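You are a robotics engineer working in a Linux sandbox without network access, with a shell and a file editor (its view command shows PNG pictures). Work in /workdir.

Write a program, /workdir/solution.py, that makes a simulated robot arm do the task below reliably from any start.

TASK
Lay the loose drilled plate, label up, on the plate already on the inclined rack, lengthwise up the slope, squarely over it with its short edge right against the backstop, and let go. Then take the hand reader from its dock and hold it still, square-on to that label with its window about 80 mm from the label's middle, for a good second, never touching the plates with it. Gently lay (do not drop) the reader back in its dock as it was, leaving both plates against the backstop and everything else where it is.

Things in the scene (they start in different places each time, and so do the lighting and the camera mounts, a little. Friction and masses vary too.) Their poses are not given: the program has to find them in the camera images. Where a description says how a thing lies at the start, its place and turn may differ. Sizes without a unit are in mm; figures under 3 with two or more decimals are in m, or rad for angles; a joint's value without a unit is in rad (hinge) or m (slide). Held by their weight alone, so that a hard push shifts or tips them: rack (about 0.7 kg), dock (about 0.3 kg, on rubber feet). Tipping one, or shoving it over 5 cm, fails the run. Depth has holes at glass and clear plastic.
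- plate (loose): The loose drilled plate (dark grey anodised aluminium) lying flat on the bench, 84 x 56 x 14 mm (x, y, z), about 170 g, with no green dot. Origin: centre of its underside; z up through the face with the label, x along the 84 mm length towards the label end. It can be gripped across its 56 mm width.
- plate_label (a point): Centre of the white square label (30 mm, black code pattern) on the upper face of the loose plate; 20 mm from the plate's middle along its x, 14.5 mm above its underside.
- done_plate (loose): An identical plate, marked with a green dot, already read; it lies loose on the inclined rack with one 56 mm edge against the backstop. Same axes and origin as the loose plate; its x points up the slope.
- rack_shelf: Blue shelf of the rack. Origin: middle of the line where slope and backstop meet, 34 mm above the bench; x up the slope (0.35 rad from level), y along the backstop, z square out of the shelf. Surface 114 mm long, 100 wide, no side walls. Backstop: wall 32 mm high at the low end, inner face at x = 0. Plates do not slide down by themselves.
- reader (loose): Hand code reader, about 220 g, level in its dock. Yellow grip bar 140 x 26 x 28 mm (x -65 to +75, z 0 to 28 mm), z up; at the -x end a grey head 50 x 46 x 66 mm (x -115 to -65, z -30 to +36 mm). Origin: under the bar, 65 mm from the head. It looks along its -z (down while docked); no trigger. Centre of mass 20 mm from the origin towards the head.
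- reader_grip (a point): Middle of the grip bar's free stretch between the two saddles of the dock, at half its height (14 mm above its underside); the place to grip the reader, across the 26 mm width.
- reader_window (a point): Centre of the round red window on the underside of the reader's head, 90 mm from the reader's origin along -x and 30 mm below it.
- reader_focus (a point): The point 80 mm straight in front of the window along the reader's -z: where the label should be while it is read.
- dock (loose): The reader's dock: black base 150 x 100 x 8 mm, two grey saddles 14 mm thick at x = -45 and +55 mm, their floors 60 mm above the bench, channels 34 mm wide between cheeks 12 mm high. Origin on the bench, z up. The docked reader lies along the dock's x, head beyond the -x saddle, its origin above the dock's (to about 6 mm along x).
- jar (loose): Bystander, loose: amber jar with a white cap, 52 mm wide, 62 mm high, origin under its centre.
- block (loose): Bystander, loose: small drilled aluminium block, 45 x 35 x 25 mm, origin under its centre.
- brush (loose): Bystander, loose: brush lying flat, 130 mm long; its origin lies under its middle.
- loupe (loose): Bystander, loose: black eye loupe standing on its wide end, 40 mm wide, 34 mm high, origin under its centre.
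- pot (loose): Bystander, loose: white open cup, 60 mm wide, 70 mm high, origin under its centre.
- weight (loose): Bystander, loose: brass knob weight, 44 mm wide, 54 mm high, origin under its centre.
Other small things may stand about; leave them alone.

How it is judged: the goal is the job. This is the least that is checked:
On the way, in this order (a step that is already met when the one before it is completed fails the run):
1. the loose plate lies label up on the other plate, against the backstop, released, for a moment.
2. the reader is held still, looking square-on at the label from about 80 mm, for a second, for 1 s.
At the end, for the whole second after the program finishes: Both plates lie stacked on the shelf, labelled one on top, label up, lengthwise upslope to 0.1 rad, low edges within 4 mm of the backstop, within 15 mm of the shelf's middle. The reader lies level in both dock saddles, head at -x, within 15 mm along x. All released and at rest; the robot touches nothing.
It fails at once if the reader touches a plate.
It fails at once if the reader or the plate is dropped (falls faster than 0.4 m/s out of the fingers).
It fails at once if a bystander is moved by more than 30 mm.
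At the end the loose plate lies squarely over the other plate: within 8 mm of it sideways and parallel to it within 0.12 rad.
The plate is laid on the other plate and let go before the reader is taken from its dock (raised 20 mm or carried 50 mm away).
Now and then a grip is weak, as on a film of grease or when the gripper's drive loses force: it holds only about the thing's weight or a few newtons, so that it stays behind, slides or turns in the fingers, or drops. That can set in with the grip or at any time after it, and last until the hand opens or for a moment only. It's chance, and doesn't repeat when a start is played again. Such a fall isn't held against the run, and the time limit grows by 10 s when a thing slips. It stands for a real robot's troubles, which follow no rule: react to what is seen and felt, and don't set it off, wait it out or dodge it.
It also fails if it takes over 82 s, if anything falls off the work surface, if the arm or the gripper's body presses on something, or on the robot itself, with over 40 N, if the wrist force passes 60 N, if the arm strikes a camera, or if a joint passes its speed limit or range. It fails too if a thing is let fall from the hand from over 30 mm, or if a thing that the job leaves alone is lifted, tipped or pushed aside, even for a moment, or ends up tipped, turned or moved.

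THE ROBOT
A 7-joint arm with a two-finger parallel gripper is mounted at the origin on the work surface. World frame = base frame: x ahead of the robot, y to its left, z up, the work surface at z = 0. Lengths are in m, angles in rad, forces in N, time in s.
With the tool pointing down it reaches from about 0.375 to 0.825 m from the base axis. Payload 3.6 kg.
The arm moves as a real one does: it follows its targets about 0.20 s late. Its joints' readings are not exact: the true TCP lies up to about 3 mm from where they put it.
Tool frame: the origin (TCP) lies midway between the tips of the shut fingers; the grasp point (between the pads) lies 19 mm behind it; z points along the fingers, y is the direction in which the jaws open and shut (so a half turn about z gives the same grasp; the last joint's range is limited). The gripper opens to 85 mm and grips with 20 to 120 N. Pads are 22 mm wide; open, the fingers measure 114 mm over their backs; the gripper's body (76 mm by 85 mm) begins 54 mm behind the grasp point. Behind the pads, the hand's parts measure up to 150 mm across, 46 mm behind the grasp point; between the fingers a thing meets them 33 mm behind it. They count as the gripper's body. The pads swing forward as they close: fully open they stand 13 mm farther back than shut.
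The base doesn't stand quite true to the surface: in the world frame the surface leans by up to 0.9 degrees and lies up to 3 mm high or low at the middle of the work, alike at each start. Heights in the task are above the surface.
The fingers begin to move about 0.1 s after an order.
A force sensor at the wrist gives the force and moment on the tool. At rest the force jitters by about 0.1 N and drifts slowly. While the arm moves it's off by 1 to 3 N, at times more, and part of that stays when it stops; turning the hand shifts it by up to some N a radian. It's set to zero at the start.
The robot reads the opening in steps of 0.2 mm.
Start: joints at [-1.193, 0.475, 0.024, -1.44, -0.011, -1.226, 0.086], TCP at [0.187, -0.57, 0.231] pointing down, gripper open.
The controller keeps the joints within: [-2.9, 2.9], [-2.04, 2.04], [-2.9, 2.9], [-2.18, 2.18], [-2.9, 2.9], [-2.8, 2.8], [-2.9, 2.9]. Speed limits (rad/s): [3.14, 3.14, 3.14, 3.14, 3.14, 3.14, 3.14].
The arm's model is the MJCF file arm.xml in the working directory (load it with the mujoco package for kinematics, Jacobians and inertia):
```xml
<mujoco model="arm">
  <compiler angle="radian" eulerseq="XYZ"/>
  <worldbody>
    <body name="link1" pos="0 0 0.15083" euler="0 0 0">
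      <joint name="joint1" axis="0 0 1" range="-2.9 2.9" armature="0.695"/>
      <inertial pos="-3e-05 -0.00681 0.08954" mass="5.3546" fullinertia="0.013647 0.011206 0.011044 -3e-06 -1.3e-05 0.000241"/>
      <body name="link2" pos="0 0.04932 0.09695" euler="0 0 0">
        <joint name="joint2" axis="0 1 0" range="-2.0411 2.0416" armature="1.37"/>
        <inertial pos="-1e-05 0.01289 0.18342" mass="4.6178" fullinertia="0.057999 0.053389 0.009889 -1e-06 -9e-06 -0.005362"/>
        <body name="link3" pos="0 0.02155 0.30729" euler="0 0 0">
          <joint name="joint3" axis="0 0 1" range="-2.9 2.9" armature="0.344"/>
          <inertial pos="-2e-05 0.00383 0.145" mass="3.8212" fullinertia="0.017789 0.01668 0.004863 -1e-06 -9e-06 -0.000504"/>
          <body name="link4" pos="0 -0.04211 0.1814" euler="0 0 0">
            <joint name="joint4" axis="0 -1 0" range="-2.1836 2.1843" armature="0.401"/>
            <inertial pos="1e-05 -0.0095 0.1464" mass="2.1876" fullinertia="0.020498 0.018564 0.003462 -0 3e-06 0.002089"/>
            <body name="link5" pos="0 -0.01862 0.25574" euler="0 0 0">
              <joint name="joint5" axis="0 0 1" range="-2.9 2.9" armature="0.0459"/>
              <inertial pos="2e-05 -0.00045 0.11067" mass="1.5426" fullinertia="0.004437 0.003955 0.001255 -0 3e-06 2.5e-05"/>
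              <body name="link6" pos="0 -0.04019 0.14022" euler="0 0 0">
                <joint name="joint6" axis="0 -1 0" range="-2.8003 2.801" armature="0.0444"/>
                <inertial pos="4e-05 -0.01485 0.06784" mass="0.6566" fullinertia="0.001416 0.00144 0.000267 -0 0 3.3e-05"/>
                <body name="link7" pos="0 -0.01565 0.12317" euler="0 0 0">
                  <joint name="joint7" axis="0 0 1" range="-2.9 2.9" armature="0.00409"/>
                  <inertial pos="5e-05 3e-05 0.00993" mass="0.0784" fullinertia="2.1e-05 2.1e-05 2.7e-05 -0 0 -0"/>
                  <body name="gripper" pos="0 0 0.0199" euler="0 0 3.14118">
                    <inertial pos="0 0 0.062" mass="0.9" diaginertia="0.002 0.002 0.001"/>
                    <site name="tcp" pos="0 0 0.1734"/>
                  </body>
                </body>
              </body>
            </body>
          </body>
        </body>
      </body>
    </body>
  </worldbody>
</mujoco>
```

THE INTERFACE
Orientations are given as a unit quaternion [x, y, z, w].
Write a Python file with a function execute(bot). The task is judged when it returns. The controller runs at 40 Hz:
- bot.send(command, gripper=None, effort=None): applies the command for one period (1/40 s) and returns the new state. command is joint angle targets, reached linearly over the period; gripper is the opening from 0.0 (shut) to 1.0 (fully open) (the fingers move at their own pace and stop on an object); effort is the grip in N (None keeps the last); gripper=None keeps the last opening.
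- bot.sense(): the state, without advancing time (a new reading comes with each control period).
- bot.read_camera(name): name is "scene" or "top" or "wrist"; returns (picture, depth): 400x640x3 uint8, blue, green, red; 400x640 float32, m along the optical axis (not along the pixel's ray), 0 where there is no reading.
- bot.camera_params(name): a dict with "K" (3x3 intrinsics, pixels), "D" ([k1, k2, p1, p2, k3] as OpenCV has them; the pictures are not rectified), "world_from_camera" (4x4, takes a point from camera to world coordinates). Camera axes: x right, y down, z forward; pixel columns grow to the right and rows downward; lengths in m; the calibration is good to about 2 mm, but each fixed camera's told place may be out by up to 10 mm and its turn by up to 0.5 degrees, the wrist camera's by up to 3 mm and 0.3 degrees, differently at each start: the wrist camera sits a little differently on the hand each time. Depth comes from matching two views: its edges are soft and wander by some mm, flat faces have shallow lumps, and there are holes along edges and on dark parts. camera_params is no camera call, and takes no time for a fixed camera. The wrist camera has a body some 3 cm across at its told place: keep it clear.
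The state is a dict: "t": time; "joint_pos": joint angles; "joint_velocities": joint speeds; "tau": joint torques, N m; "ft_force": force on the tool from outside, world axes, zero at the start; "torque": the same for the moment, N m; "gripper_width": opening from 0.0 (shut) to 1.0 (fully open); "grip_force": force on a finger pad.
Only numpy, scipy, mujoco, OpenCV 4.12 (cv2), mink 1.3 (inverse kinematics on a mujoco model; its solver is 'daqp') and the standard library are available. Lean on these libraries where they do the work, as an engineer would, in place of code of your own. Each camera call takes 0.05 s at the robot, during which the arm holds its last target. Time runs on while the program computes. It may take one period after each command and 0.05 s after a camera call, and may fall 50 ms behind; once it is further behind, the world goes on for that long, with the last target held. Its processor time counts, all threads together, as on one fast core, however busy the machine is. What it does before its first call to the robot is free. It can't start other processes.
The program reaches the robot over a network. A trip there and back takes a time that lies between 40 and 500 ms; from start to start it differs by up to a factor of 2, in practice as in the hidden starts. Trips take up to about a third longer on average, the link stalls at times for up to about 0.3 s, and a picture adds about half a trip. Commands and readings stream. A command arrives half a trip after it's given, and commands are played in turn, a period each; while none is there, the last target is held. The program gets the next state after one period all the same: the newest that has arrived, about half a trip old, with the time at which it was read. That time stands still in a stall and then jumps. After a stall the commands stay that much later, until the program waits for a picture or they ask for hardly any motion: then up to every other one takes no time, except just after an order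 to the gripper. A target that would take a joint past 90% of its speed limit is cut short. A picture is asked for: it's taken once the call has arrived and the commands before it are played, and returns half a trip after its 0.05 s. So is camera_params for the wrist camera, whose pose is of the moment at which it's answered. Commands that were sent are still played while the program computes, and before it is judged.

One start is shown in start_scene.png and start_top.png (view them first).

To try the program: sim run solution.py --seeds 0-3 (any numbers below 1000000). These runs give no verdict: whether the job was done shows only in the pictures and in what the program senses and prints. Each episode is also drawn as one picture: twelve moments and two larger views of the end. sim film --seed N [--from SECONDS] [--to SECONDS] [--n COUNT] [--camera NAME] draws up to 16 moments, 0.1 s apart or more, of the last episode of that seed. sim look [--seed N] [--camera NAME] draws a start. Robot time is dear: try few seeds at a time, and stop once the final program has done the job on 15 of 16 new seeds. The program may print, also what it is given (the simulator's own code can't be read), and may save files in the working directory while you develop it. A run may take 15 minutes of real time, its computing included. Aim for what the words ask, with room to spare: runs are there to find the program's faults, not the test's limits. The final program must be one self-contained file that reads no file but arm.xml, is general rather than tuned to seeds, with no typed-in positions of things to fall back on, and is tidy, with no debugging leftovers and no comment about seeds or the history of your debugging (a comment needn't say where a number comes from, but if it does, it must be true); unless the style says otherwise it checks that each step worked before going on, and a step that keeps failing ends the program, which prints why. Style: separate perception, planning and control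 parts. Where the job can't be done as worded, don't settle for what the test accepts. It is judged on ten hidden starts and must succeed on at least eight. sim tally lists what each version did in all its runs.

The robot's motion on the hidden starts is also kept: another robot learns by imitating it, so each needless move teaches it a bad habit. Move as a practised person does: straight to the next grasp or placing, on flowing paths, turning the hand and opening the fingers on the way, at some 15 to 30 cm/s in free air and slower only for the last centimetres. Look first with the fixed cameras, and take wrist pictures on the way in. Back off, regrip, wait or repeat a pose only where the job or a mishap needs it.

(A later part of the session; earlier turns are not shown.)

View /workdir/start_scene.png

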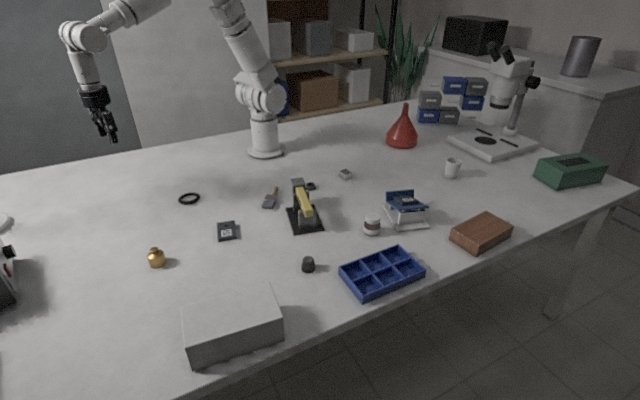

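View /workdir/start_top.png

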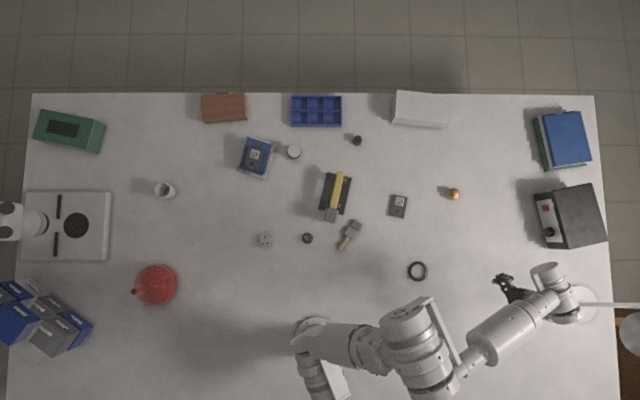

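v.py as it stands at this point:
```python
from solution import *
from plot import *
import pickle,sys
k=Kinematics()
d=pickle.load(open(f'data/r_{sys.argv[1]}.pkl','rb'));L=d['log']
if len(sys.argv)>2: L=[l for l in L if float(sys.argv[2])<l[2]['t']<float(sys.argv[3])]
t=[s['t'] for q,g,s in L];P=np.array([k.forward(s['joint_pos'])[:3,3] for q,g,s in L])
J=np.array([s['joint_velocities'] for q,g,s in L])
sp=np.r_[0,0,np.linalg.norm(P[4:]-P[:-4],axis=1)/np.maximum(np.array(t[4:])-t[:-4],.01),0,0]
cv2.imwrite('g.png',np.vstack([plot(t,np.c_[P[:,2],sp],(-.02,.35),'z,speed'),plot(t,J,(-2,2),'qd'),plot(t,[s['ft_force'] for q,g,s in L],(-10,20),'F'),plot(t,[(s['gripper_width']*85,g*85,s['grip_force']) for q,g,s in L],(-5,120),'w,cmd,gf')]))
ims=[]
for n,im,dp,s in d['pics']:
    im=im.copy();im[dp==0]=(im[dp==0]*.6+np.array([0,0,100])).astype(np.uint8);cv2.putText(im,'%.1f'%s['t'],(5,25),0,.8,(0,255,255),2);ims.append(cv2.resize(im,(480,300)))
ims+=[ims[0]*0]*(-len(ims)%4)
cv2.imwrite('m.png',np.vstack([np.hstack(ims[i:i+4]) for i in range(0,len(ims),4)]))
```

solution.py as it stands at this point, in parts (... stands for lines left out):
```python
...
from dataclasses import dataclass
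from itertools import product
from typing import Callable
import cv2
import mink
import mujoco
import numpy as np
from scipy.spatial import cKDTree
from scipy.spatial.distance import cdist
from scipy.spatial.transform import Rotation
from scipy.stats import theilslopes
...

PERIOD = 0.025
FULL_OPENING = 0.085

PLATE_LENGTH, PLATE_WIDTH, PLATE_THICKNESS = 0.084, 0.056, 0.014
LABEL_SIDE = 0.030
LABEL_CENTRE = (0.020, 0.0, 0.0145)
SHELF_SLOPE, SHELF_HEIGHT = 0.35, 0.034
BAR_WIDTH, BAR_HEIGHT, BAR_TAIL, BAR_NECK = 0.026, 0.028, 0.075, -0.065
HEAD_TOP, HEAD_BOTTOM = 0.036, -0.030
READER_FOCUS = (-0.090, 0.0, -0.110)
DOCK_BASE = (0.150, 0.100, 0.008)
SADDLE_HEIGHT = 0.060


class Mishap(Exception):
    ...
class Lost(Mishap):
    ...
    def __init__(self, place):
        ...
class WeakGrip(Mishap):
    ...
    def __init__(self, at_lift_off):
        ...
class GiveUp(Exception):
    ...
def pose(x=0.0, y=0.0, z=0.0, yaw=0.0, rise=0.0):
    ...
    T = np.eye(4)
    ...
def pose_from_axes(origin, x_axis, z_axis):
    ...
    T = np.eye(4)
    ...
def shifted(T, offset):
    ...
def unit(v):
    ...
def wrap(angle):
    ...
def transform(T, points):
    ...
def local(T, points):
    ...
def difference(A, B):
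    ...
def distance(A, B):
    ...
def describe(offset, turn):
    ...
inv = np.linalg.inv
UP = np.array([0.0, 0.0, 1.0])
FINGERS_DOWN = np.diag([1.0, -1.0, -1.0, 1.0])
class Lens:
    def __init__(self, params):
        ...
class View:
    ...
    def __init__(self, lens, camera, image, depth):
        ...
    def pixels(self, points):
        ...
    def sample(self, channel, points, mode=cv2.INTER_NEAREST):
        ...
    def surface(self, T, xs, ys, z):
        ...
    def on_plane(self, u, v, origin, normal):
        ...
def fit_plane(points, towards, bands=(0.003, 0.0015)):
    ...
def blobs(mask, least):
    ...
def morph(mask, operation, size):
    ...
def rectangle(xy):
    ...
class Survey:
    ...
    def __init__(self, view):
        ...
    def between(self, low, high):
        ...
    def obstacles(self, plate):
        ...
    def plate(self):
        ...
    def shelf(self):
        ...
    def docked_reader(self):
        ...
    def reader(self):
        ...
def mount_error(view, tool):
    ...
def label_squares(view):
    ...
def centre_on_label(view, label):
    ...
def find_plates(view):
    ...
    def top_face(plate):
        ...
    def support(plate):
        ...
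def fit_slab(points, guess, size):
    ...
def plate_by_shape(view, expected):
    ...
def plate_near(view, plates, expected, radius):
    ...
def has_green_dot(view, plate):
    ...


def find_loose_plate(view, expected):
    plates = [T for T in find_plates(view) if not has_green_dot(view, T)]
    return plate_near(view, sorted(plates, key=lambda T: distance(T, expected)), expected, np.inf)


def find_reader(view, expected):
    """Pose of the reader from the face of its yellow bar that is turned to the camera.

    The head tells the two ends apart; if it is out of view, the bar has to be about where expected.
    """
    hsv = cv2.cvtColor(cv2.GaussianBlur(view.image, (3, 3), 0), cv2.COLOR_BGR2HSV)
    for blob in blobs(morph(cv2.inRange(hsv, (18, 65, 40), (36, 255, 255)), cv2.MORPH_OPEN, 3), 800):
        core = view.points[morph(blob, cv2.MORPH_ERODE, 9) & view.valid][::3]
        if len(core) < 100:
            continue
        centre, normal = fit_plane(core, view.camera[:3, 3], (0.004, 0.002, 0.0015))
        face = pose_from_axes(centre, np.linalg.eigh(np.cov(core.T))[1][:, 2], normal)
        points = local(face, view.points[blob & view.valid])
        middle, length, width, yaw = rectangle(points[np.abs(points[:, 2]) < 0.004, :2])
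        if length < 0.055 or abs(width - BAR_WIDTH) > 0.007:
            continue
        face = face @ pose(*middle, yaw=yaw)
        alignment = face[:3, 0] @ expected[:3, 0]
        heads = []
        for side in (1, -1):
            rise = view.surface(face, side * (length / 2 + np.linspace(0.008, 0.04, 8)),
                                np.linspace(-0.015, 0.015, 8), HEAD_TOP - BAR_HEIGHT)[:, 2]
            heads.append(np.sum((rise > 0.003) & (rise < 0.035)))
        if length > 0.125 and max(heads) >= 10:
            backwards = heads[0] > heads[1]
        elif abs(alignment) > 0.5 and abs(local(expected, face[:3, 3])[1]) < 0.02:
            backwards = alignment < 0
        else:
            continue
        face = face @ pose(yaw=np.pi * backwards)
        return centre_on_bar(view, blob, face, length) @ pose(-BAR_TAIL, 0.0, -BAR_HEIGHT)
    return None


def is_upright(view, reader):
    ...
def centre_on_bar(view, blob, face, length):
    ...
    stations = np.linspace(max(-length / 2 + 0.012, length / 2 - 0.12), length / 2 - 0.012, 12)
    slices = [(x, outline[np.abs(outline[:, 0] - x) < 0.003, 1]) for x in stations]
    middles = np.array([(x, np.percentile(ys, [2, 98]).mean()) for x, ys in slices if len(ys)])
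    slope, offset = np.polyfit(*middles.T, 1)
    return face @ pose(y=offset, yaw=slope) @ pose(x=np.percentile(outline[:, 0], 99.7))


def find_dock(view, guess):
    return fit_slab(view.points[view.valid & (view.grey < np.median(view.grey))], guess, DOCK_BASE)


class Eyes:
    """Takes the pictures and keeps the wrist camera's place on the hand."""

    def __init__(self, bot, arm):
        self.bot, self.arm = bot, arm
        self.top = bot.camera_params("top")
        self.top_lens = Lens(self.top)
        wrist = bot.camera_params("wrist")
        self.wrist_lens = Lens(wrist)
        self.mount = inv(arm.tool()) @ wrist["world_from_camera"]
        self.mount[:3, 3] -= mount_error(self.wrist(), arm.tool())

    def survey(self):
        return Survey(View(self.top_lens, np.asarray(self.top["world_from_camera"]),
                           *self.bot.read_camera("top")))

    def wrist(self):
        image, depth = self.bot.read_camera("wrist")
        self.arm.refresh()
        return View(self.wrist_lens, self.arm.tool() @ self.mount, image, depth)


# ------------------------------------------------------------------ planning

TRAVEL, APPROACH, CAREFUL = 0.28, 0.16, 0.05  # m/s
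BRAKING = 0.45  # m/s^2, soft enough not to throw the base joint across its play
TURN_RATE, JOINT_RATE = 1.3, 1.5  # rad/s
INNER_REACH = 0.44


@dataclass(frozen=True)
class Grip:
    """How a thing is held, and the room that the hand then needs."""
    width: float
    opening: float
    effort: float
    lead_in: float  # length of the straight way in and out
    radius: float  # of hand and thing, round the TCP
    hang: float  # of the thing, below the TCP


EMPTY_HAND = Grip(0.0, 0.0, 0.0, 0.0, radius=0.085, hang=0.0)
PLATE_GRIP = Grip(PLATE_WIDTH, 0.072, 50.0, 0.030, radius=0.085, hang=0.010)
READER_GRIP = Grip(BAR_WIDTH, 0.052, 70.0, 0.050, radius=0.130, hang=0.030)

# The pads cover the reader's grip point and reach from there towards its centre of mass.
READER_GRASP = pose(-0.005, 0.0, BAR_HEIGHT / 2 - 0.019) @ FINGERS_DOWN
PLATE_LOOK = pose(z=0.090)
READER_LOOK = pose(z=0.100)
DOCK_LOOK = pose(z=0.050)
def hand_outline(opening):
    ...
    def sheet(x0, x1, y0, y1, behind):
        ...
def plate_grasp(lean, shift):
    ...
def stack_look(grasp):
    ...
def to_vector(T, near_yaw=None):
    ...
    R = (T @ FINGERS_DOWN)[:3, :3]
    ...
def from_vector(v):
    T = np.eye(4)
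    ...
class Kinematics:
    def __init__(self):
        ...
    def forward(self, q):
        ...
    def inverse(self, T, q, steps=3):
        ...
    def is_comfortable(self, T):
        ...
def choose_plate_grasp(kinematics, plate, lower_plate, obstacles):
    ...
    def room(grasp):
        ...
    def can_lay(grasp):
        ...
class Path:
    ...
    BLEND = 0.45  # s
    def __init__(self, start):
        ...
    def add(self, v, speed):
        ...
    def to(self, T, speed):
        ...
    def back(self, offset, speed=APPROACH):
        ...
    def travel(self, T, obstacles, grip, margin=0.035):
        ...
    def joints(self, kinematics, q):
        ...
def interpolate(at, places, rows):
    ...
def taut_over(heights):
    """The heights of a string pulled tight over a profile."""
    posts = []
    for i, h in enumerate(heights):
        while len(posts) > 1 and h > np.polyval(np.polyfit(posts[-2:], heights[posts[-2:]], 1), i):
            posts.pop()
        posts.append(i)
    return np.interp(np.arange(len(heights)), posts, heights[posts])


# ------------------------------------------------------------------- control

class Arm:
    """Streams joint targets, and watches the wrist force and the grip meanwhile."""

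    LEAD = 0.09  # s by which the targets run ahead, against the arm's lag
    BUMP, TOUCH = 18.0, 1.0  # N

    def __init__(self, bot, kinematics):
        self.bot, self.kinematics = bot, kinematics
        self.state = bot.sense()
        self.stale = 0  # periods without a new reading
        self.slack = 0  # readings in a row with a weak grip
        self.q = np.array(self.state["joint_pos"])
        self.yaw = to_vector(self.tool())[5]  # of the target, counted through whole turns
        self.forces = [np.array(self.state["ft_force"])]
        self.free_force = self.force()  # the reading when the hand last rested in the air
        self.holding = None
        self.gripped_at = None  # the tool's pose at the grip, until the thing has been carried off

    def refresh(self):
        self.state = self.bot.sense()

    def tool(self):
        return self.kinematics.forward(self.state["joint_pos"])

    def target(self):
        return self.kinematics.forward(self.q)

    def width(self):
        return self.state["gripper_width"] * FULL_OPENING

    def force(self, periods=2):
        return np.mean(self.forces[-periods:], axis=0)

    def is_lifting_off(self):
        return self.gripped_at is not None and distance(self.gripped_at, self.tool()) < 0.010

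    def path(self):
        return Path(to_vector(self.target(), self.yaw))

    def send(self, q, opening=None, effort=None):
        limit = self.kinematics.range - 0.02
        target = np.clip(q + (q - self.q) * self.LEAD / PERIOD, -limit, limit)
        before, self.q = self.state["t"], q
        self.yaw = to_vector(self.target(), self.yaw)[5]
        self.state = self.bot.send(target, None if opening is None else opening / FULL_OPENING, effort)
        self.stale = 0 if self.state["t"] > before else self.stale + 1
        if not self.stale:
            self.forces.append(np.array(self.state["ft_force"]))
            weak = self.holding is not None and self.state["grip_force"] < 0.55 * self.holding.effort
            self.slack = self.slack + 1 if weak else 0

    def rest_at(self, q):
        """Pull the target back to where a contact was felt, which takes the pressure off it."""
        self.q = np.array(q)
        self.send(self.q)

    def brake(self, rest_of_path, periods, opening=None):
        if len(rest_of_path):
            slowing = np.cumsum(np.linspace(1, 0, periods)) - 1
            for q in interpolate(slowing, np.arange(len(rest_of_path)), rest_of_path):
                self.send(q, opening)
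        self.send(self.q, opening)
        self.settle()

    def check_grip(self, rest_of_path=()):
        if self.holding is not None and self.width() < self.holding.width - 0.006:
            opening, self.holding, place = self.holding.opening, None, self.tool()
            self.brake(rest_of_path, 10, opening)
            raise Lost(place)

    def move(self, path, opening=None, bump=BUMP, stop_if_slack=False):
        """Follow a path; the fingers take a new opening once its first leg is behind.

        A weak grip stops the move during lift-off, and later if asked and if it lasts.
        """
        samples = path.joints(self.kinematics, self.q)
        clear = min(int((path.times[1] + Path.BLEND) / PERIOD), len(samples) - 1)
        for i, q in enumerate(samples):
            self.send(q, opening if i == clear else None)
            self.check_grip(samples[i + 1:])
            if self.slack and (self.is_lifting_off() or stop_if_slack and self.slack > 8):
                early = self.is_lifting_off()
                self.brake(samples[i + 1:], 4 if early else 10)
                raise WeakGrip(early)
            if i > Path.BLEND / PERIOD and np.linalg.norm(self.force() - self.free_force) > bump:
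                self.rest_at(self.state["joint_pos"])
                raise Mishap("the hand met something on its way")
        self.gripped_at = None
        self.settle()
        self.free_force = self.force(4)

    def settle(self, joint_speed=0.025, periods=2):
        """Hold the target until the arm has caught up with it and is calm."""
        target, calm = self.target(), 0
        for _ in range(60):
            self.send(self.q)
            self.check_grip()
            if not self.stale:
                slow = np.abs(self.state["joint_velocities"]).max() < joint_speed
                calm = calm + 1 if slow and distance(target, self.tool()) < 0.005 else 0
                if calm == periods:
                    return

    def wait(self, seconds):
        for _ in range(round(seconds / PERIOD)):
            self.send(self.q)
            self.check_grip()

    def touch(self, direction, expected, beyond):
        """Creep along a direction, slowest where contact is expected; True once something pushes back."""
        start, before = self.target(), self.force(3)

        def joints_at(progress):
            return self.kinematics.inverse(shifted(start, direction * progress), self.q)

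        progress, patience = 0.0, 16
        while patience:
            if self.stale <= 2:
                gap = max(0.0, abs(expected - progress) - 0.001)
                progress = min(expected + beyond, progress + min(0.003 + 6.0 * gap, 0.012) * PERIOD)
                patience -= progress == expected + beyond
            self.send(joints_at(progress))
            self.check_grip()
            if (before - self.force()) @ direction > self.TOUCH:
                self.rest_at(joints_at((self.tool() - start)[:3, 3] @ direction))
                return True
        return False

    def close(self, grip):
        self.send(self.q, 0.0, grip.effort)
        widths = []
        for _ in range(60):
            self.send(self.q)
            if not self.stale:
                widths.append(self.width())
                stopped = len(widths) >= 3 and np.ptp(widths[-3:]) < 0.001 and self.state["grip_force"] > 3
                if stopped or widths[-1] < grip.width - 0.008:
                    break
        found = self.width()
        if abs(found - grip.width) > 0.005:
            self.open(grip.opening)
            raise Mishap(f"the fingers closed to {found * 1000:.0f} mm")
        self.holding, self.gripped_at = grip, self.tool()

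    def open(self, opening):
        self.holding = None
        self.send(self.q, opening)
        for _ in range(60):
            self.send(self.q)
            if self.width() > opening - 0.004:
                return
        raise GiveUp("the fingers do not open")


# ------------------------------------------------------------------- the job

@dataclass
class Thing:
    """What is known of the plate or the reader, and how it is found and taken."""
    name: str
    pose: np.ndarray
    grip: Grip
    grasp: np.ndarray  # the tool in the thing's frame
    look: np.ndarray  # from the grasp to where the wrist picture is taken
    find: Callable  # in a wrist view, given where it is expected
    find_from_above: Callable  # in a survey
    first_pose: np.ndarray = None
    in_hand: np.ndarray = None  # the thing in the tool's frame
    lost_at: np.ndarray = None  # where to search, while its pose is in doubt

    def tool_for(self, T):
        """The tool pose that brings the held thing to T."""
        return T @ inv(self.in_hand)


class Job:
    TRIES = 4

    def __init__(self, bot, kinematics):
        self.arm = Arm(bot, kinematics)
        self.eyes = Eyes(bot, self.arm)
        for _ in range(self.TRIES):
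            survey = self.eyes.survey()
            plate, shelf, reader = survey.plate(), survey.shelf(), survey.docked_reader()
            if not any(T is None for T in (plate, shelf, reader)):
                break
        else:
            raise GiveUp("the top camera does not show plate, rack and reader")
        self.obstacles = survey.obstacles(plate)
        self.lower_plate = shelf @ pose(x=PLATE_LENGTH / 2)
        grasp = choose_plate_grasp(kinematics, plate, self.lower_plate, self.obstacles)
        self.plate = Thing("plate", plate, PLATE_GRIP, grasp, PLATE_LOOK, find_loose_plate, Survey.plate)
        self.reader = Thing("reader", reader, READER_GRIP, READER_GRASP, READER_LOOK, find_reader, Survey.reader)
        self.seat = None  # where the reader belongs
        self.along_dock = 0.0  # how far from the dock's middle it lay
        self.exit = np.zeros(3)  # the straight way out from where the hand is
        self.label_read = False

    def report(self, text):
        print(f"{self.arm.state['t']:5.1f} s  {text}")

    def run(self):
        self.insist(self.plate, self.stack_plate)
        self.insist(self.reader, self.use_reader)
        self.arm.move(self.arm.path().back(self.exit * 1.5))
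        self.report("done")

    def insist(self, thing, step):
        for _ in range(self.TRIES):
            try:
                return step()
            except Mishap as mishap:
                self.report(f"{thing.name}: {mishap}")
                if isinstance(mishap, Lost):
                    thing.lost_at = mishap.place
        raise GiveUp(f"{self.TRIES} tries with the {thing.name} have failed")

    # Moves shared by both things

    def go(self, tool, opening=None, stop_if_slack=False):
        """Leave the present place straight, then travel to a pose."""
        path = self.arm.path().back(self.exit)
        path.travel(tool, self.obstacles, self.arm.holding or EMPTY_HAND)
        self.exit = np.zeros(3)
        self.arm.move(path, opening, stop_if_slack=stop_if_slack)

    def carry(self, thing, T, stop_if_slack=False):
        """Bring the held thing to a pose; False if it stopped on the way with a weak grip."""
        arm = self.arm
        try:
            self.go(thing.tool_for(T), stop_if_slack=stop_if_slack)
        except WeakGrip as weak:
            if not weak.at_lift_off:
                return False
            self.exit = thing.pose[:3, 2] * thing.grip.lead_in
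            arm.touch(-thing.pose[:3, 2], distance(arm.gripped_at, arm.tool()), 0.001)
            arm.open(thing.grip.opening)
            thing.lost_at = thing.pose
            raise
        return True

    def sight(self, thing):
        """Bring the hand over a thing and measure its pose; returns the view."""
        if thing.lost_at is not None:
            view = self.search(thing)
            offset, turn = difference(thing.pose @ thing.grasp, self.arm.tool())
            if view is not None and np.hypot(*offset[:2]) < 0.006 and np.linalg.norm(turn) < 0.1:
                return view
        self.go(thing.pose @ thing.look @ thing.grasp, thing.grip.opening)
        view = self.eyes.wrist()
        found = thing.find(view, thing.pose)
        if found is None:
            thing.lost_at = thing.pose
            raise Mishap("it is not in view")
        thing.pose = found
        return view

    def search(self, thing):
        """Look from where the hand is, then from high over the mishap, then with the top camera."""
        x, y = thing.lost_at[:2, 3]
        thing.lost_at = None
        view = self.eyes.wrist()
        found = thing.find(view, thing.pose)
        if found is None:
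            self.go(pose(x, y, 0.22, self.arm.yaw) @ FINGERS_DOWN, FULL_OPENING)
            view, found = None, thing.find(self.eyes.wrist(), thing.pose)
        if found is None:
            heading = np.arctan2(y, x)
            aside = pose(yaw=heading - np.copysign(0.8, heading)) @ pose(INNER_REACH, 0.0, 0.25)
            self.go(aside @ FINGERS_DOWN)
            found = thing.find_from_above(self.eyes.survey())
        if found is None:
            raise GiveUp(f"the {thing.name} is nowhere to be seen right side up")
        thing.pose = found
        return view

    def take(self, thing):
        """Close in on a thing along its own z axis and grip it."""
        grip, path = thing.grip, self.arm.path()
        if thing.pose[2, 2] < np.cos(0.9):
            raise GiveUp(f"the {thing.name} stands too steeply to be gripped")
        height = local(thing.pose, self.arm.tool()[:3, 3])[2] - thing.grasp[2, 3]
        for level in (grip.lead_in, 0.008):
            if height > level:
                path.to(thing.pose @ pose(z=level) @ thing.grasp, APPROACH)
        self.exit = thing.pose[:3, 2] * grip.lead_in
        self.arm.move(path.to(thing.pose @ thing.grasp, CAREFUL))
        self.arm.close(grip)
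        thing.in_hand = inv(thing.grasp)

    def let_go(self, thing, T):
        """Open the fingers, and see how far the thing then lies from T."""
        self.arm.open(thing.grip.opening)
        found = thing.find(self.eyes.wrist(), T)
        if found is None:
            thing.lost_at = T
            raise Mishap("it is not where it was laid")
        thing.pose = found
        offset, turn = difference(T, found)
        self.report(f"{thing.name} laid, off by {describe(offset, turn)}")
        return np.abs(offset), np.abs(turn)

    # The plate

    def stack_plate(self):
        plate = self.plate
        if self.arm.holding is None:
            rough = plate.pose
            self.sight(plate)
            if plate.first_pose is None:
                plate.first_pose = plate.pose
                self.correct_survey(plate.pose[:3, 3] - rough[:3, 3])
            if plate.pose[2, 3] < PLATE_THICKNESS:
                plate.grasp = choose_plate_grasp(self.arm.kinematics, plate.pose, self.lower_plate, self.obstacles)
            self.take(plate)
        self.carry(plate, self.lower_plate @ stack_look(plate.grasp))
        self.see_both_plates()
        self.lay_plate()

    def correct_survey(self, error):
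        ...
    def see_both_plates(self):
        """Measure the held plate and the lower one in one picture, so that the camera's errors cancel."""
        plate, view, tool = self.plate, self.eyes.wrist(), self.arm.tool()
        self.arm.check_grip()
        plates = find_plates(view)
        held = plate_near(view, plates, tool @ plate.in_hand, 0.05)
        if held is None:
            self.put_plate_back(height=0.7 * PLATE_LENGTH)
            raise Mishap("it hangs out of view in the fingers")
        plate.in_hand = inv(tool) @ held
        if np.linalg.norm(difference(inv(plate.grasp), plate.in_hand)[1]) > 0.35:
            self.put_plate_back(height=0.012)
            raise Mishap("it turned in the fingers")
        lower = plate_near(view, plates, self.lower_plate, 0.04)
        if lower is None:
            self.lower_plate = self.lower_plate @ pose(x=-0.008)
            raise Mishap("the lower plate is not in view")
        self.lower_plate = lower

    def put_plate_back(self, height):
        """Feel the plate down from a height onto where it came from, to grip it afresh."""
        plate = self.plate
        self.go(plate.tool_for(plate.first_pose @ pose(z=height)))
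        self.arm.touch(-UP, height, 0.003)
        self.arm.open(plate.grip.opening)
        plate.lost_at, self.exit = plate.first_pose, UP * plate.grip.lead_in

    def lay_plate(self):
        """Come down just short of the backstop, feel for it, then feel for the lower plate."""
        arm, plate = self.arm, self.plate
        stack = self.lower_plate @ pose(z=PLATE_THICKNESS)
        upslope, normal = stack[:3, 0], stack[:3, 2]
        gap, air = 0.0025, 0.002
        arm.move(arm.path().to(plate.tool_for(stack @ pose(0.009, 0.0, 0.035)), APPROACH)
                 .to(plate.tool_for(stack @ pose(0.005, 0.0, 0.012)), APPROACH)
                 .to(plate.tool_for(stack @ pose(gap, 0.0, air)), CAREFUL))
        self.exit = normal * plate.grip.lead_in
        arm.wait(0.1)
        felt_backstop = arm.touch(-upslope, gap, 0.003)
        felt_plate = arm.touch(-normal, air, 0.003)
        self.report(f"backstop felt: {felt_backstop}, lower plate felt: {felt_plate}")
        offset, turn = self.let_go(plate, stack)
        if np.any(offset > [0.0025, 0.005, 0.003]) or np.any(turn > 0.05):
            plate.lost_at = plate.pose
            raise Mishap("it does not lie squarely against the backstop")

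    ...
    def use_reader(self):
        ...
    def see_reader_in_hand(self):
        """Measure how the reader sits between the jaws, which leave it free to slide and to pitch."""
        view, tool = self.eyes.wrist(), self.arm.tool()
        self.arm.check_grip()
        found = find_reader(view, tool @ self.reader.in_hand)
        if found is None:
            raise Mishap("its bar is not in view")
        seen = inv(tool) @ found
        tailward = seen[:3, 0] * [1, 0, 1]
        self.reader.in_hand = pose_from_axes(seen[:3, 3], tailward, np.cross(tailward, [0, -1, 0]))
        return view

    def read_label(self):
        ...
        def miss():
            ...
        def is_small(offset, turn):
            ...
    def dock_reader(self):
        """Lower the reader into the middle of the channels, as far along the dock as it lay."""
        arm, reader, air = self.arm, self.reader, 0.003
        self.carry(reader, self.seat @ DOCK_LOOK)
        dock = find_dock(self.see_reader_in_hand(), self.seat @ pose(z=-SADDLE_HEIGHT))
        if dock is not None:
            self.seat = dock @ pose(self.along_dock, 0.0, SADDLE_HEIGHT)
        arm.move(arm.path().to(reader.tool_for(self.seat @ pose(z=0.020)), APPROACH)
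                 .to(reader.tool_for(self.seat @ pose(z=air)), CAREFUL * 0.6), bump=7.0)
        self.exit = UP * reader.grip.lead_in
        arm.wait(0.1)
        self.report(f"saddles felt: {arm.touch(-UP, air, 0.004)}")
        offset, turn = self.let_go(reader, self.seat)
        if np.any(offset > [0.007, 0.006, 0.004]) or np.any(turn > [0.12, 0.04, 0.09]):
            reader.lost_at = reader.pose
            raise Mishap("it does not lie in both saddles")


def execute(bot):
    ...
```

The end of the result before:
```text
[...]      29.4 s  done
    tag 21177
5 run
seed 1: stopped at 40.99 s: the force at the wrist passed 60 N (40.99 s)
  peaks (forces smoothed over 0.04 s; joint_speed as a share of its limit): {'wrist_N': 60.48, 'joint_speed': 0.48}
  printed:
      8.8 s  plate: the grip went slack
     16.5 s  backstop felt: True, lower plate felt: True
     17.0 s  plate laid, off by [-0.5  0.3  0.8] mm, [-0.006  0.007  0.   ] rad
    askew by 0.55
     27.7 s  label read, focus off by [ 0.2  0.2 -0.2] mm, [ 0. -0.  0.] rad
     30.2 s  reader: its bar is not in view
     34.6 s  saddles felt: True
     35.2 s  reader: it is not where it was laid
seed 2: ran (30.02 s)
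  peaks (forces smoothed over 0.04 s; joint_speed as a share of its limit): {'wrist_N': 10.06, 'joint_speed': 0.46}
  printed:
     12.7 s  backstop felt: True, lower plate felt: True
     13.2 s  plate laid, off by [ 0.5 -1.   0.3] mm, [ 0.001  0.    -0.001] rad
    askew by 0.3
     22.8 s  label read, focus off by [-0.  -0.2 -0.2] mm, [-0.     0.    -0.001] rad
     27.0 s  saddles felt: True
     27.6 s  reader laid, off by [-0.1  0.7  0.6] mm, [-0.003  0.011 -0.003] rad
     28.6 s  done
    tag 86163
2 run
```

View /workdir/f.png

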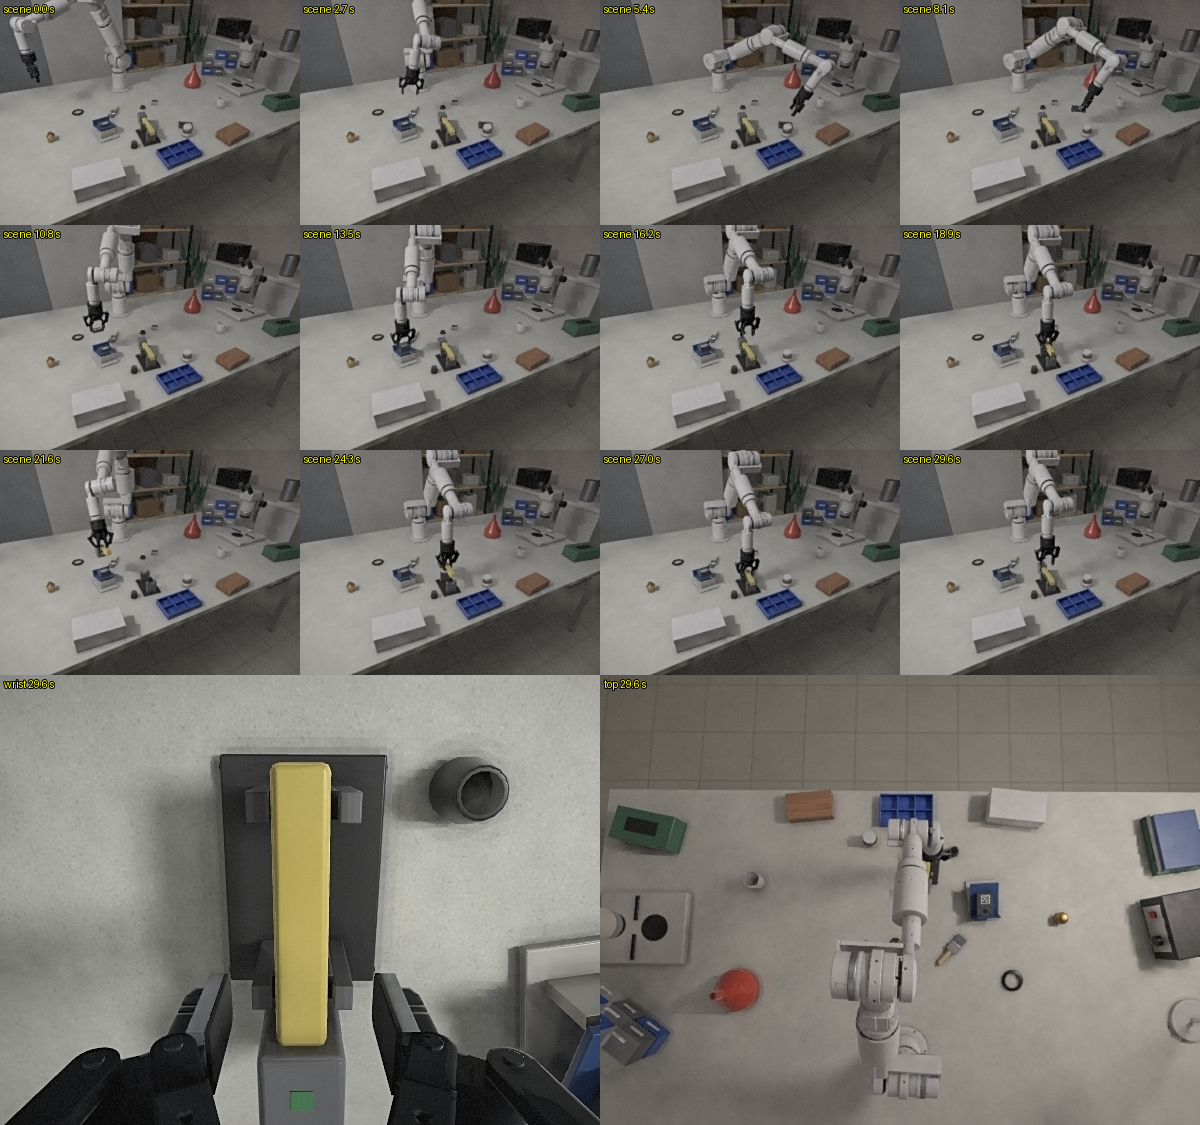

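```bash
cd /workdir; sim film --seed 1 --from 29.5 --to 41 --n 16 --camera wrist; cp pics/$(ls -t pics | head -1) f.png; python v.py 46129 9 15; python - <<'E'
from solution import *
import pickle
np.set_printoptions(precision=2,suppress=True,linewidth=170)
k=Kinematics();d=pickle.load(open('data/r_46129.pkl','rb'));lens=Lens(d['params']['wrist']);M=inv(k.forward(d['pics'][0][3]['joint_pos']))@d['params']['wrist']['world_from_camera'];ref=None
for n,im,dp,s in d['pics'][3:8]:
    v=View(lens,k.forward(s['joint_pos'])@M,im,dp);P=sorted(find_plates(v),key=lambda T:T[2,3])
    if not P: continue
    if ref is None: ref=P[0]
    g=ref@pose(.057-.042,0,-.01);S=fit_slab(v.points[v.valid],g,(.114,.1,.01))
    print(round(s['t'],2),len(P),local(ref,P[0][:3,3])*1e3,'shelf',None if S is None else local(g,S[:3,3])*1e3,'qd1',s['joint_velocities'][0]*1e3)
t0=d['pics'][3][3]
for q,g,s in d['log']:
    if t0['t']-.6<s['t']<t0['t']+.2: print('%.2f %.2f %.1f'%(s['t'],(s['joint_pos'][0]-t0['joint_pos'][0])*1e3,s['joint_velocities'][0]*1e3),'cmd %.2f'%((q[0]-t0['joint_pos'][0])*1e3))
E
```

View /workdir/f.png

View /workdir/g.png

```text
picture: /workdir/pics/part_4_1.png
10.3 2 [0. 0. 0.] shelf [-1.    3.76 -0.  ] qd1 -1.5772837864250213
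14.62 1 [-4.14 -1.27 15.32] shelf [-4.63  2.33 -0.  ] qd1 -36.1755934172521
14.88 1 [-0.87  1.   14.4 ] shelf [-1.81  4.52 -0.  ] qd1 21.61353514251228
16.23 1 [-1.93 -0.14 14.69] shelf [-3.45  3.38 -0.  ] qd1 -0.4664019438565705
19.26 2 [-0.89  0.19  0.26] shelf [-1.61  4.1  -0.  ] qd1 15.261923907400714
9.72 34.66 -209.7 cmd -2.01
9.75 28.25 -176.3 cmd -2.18
9.77 25.39 -164.1 cmd -2.18
9.79 21.51 -146.1 cmd -2.01
9.82 16.92 -128.4 cmd -1.74
9.84 14.88 -118.6 cmd -1.43
9.86 13.01 -106.7 cmd -1.12
9.90 9.07 -82.9 cmd -0.87
9.93 6.57 -71.3 cmd -0.70
9.96 5.04 -55.6 cmd -0.61
9.98 3.80 -43.6 cmd -0.59
9.99 3.45 -42.3 cmd -0.59
10.01 2.83 -36.2 cmd -0.59
10.05 1.71 -19.1 cmd -0.59
10.07 1.27 -13.3 cmd -0.59
10.10 0.96 -8.2 cmd -0.59
10.34 -0.12 -4.0 cmd -0.51
10.36 -0.17 -4.0 cmd -0.21
10.38 -0.20 -2.2 cmd 0.49
10.41 -0.28 -1.1 cmd 1.74
10.43 -0.31 -1.5 cmd 3.65
10.45 -0.36 -1.8 cmd 6.31
10.48 -0.40 -0.5 cmd 9.74
```

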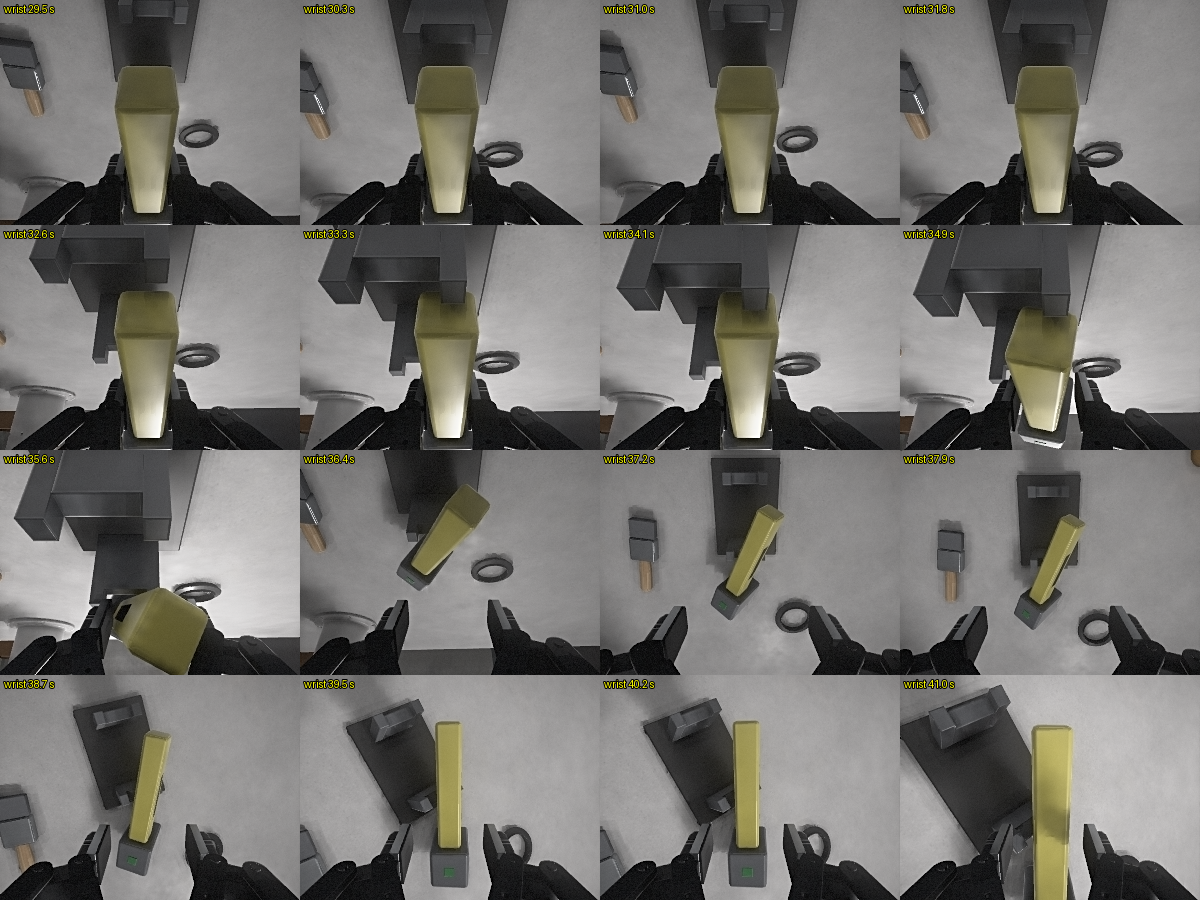

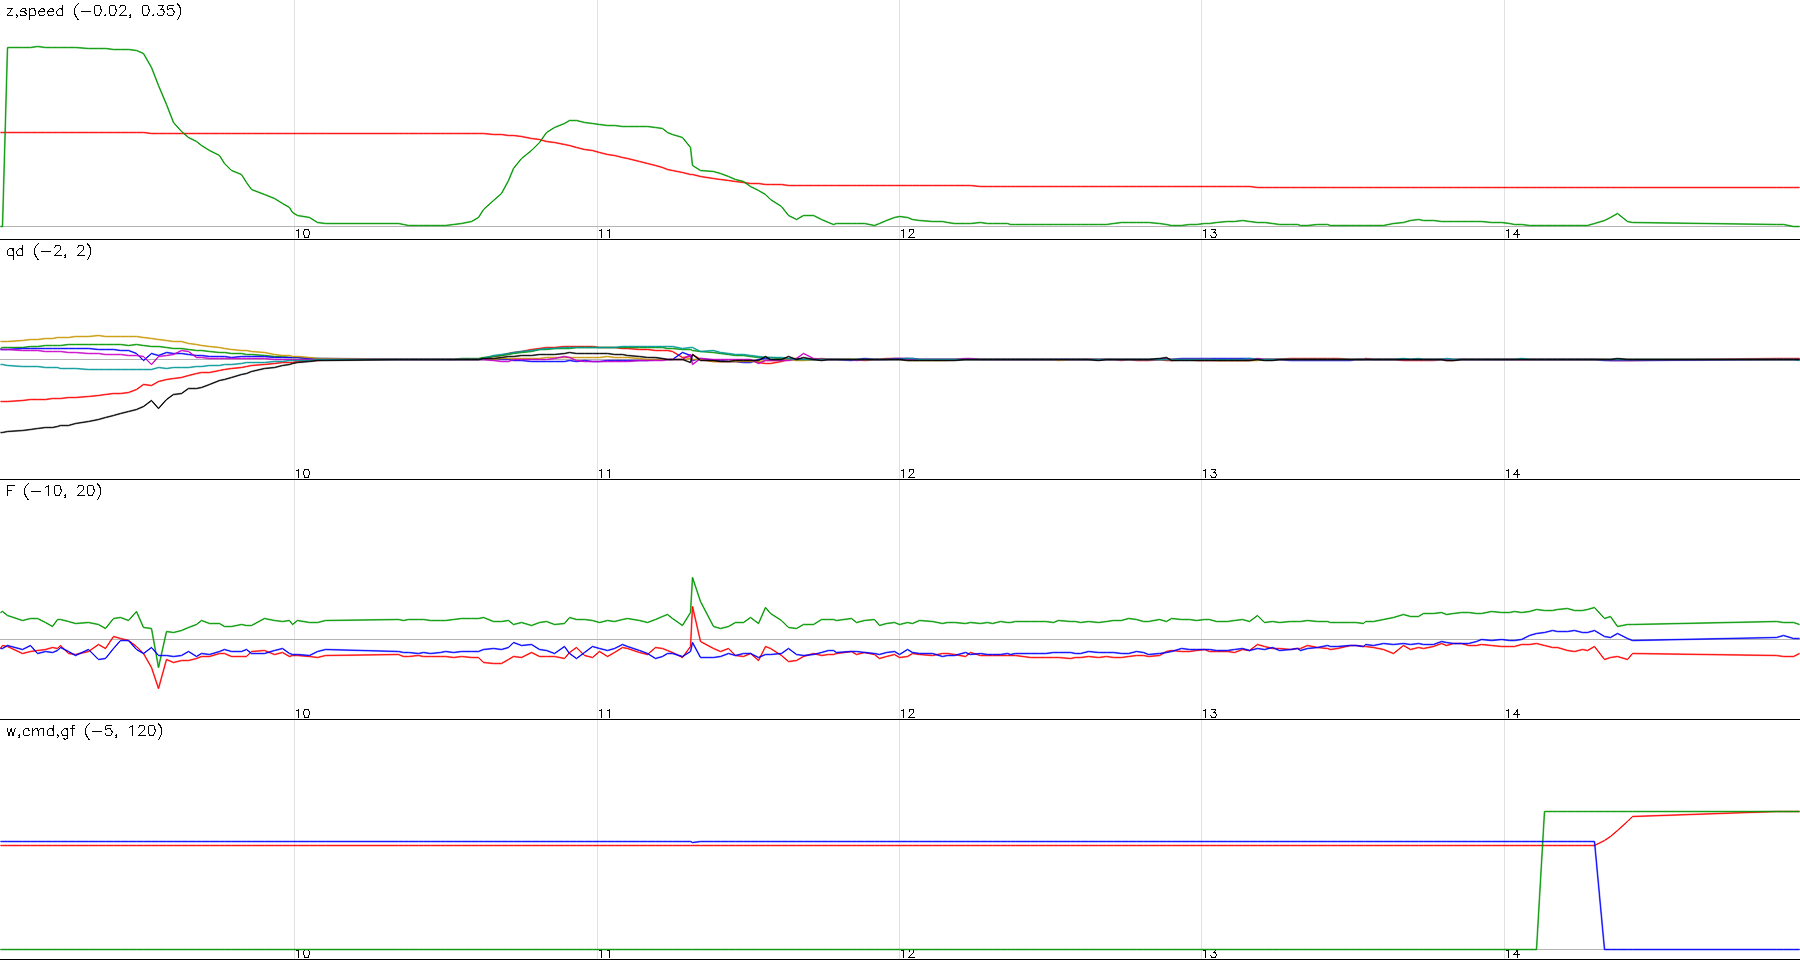

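```bash
cd /workdir; python - <<'E'
s=open('solution.py').read()
def rep(a,b):
    global s
    assert s.count(a)==1,(s.count(a),a)
    s=s.replace(a,b)
rep('''def find_dock(view, guess):''','''def reader_in_plane(view, guess):
    """Pose of a reader that can only have slid and pitched from a guess, from the line of its back."""
    middle = guess @ pose(z=BAR_HEIGHT / 2)
    x, y, z = local(middle, view.points[view.valid & yellow(view, saturation=25)]).T
    strip = (np.abs(y) < 0.008) & (np.hypot(x, z) < 0.115)
    cells = np.unique(np.round(x[strip] * 1000) + 1j * np.round(z[strip] * 1000)) / 1000
    if len(cells) < 40:
        return None

    def best_line(pitch):
        turned = cells * np.exp(-1j * pitch)
        levels = np.arange(-0.03, 0.045, 0.001)
        lengths = [len(np.unique(np.round(turned.real[np.abs(turned.imag - level) < 0.0015] * 500)))
                   for level in levels]
        return max(lengths), pitch, levels[np.argmax(lengths)]

    _, pitch, level = max(best_line(pitch) for pitch in np.arange(-0.9, 0.9, 0.05))
    for band in (0.004, 0.002):
        turned = cells * np.exp(-1j * pitch)
        back = turned[np.abs(turned.imag - level) < band]
        if len(back) < 40 or np.ptp(back.real) < 0.05:
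            return None
        slope, level = np.polyfit(back.real, back.imag, 1)
        pitch += slope
    turned = (x[strip] + 1j * z[strip]) * np.exp(-1j * pitch)
    tail = np.percentile(turned.real[np.abs(turned.imag - level + 0.003) < 0.005], 99)
    return middle @ pose(rise=pitch) @ pose(tail - BAR_TAIL, 0.0, level - BAR_HEIGHT)


def fingers_fit(view, tool, grip):
    """Whether the depth shows nothing where the open fingers are to go."""
    x, y, z = local(tool, view.points[view.valid]).T
    beside = (np.abs(y) > grip.width / 2 + 0.006) & (np.abs(y) < grip.opening / 2 + 0.018)
    return np.sum(beside & (np.abs(x) < 0.016) & (z < -0.005) & (z > -0.045)) < 40


def find_shelf(view, plate):
    """Pose of the middle of the shelf under a plate that lies on it."""
    guess = plate @ pose(x=(SHELF_SIZE[0] - PLATE_LENGTH) / 2)
    return fit_slab(view.points[view.valid], guess, SHELF_SIZE)


def find_dock(view, guess):''')
rep("SHELF_SLOPE, SHELF_HEIGHT = 0.35, 0.034\n","SHELF_SIZE = (0.114, 0.100, 0.0)\nSHELF_SLOPE, SHELF_HEIGHT = 0.35, 0.034\n")
rep('''def find_reader(view, expected):''','''def yellow(view, saturation):
    hsv = cv2.cvtColor(cv2.GaussianBlur(view.image, (3, 3), 0), cv2.COLOR_BGR2HSV)
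    return morph(cv2.inRange(hsv, (18, saturation, 40), (38, 255, 255)), cv2.MORPH_OPEN, 3)


def find_reader(view, expected):''')
rep('''    hsv = cv2.cvtColor(cv2.GaussianBlur(view.image, (3, 3), 0), cv2.COLOR_BGR2HSV)
    for blob in blobs(morph(cv2.inRange(hsv, (18, 65, 40), (36, 255, 255)), cv2.MORPH_OPEN, 3), 800):
''','''    for blob in blobs(yellow(view, saturation=65), 800):
''')
rep('''        found = find_reader(view, tool @ self.reader.in_hand)
        if found is None:
            raise Mishap("its bar is not in view")
        seen = inv(tool) @ found
        tailward = seen[:3, 0] * [1, 0, 1]
        self.reader.in_hand = pose_from_axes(seen[:3, 3], tailward, np.cross(tailward, [0, -1, 0]))
''','''        found = reader_in_plane(view, tool @ inv(self.reader.grasp))
        if found is None:
            raise Mishap("its bar is not in view")
        self.reader.in_hand = inv(tool) @ found
''')
i=s.index("    def let_go(");j=s.index("    # The plate\n")
s=s[:i]+'''    def let_go(self, thing):
        """Open the fingers and take a picture of the result."""
        self.arm.open(thing.grip.opening)
        self.arm.settle(periods=1)
        return self.eyes.wrist()

    def check_laid(self, thing, found, wanted, most_offset, most_turn):
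        thing.lost_at = wanted
        if found is None:
            raise Mishap("it is not where it was laid")
        thing.pose = found
        offset, turn = difference(wanted, found)
        self.report(f"{thing.name} laid, off by {describe(offset, turn)}")
        if np.any(np.abs(offset) > most_offset) or np.any(np.abs(turn) > most_turn):
            raise Mishap("it does not lie as it should")
        thing.lost_at = None

'''+s[j:]
rep('''        offset, turn = self.let_go(plate, stack)
        if np.any(offset > [0.0025, 0.005, 0.003]) or np.any(turn > 0.05):
            plate.lost_at = plate.pose
            raise Mishap("it does not lie squarely against the backstop")
''','''        view = self.let_go(plate)
        found, shelf_now = find_loose_plate(view, stack), find_shelf(view, self.lower_plate)
        if not any(T is None for T in (found, shelf, shelf_now)):
            found = shelf @ inv(shelf_now) @ found  # judged against the shelf, whatever the arm's play
        self.check_laid(plate, found, stack, (0.0025, 0.005, 0.003), 0.05)
''')
rep('''        self.see_both_plates()
        self.lay_plate()
''','''        view = self.see_both_plates()
        self.lay_plate(find_shelf(view, self.lower_plate))
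''')
rep("        self.lower_plate = lower\n","        self.lower_plate = lower\n        return view\n")
rep("def lay_plate(self):","def lay_plate(self, shelf):")
rep("arm.touch(-upslope, gap, 0.003)","arm.touch(-upslope, gap, 0.0025)")
rep('''        offset, turn = self.let_go(reader, self.seat)
        if np.any(offset > [0.007, 0.006, 0.004]) or np.any(turn > [0.12, 0.04, 0.09]):
            reader.lost_at = reader.pose
            raise Mishap("it does not lie in both saddles")
''','''        found = reader_in_plane(self.let_go(reader), self.seat)
        self.check_laid(reader, found, self.seat, (0.007, 0.004, 0.004), 0.04)
''')
rep('''        if dock is not None:
            self.seat = dock @ pose(self.along_dock, 0.0, SADDLE_HEIGHT)
''','''        if dock is not None:
            (x, y, _), turn = difference(self.seat, dock @ pose(x=self.along_dock))
            self.seat = self.seat @ pose(x if abs(x) < 0.015 else 0.0, y, 0.0, turn[2])
''')
rep('''    def take(self, thing):
        """Close in on a thing along its own z axis and grip it."""
        grip, path = thing.grip, self.arm.path()
        if thing.pose[2, 2] < np.cos(0.9):
            raise GiveUp(f"the {thing.name} stands too steeply to be gripped")
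''','''    def adapt_grasp(self, thing, view):
        """A fallen thing may lie against something: move the grasp along it until the fingers fit."""
        if thing.pose[2, 2] < np.cos(0.9):
            raise GiveUp(f"the {thing.name} stands too steeply to be gripped")
        for x in (thing.grasp[0, 3], *thing.grip.stations):
            grasp = shifted(thing.grasp, (x - thing.grasp[0, 3], 0.0, 0.0))
            if fingers_fit(view, thing.pose @ grasp, thing.grip):
                thing.grasp = grasp
                return
        raise GiveUp(f"there is no room for the fingers round the {thing.name}")

    def take(self, thing):
        """Close in on a thing along its own z axis and grip it."""
        grip, path = thing.grip, self.arm.path()
''')
rep('''        if thing.lost_at is not None:
            view = self.search(thing)
''','''        in_doubt = thing.lost_at is not None
        if in_doubt:
            view = self.search(thing)
''')
rep('''        thing.pose = found
        return view

    def search''','''        thing.pose = found
        if in_doubt:
            self.adapt_grasp(thing, view)
        return view

    def search''')
rep('''            if view is not None and np.hypot(*offset[:2]) < 0.006 and np.linalg.norm(turn) < 0.1:
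''','''            in_line = np.hypot(*offset[:2]) < 0.006 and np.linalg.norm(turn) < 0.1
            if view is not None and in_line and offset[2] > -thing.grip.lead_in:
''')
rep('''            self.sight(plate)
''','''            view = self.sight(plate)
''')
rep('''            if plate.pose[2, 3] < PLATE_THICKNESS:
                plate.grasp = choose_plate_grasp(self.arm.kinematics, plate.pose, self.lower_plate, self.obstacles)
''','''            elif plate.pose[2, 3] < PLATE_THICKNESS and distance(plate.pose, plate.first_pose) > 0.01:
                plate.grasp = choose_plate_grasp(self.arm.kinematics, plate.pose, self.lower_plate, self.obstacles)
''')
rep("            view = self.sight(plate)\n","            self.sight(plate)\n")
rep("    hang: float  # of the thing, below the TCP\n","    hang: float  # of the thing, below the TCP\n    stations: tuple = ()  # other places along the thing where it can be gripped\n")
rep("radius=0.085, hang=0.010)","radius=0.085, hang=0.010, stations=(0.018, -0.018))")
rep("radius=0.130, hang=0.030)","radius=0.130, hang=0.030, stations=(0.012, 0.026, -0.018))")
open('solution.py','w').write(s)
E
cat > t12.py <<'E'
from solution import *
import pickle,glob,time
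np.set_printoptions(precision=1,suppress=True,linewidth=170)
k=Kinematics();E=[];S=[];F=[]
for f in sorted(glob.glob('data/r_*')):
    d=pickle.load(open(f,'rb'));lens=Lens(d['params']['wrist']);M=inv(k.forward(d['pics'][0][3]['joint_pos']))@d['params']['wrist']['world_from_camera']
    n,im,dp,s=d['pics'][0];tool=k.forward(s['joint_pos']);M[:3,3]-=mount_error(View(lens,tool@M,im,dp),tool)
    for i,(n,im,dp,s) in enumerate(d['pics'][2:]):
        if n!='wrist': continue
        tool=k.forward(s['joint_pos']);v=View(lens,tool@M,im,dp)
        if abs(s['gripper_width']*85-25)<2:
            g=tool@inv(READER_GRASP);t=time.time();r=reader_in_plane(v,g);t=time.time()-t
            E.append(np.r_[np.concatenate(difference(g,r))*1e3,t*1e3] if r is not None else np.full(7,np.nan))
        elif i==0 and (P:=find_plates(v)): F.append(fingers_fit(v,P[0]@plate_grasp(0,0),PLATE_GRIP))
        elif i==1 and len(P:=sorted(find_plates(v),key=lambda T:T[2,3]))==2: low=P[0];s1=find_shelf(v,low)
        elif i==2 and (P:=find_plates(v)) and P[0][2,3]>.04:
            s2=find_shelf(v,low);S.append(np.concatenate(difference(low@pose(z=.014),s1@inv(s2)@P[0]))*1e3 if s1 is not None and s2 is not None else np.full(6,np.nan))
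        elif i==3 and (r:=find_reader(v,pose(z=9))) is not None: F.append(fingers_fit(v,r@READER_GRASP,READER_GRIP))
for e in (E,S): e=np.array(e);print(len(e),np.isnan(e[:,0]).sum());print(np.nanpercentile(e,[0,5,50,95,100],axis=0))
print(len(F),sum(F))
E
python t12.py
```

```text
89 0
[[  -1.1   -0.    -4.1   -0.  -289.5   -0.    24.1]
 [  -0.9   -0.    -1.2   -0.   -37.6   -0.    24.6]
 [  -0.1    0.    -0.     0.     8.7    0.    25.4]
 [   0.9    0.     0.5    0.    13.6    0.    26.8]
 [   1.5    0.     0.6    0.    17.3    0.    27.3]]
28 2
[[-1.1 -3.  -0.2 -7.9 -0.4 -5.8]
 [-0.9 -1.6  0.1 -5.7  0.1 -4.4]
 [-0.4  0.   0.7 -0.6  6.   4.5]
 [ 0.   1.4  1.2  6.7  9.3 10.8]
 [ 0.1  2.1  1.3 13.2 11.6 12.7]]
54 54
```

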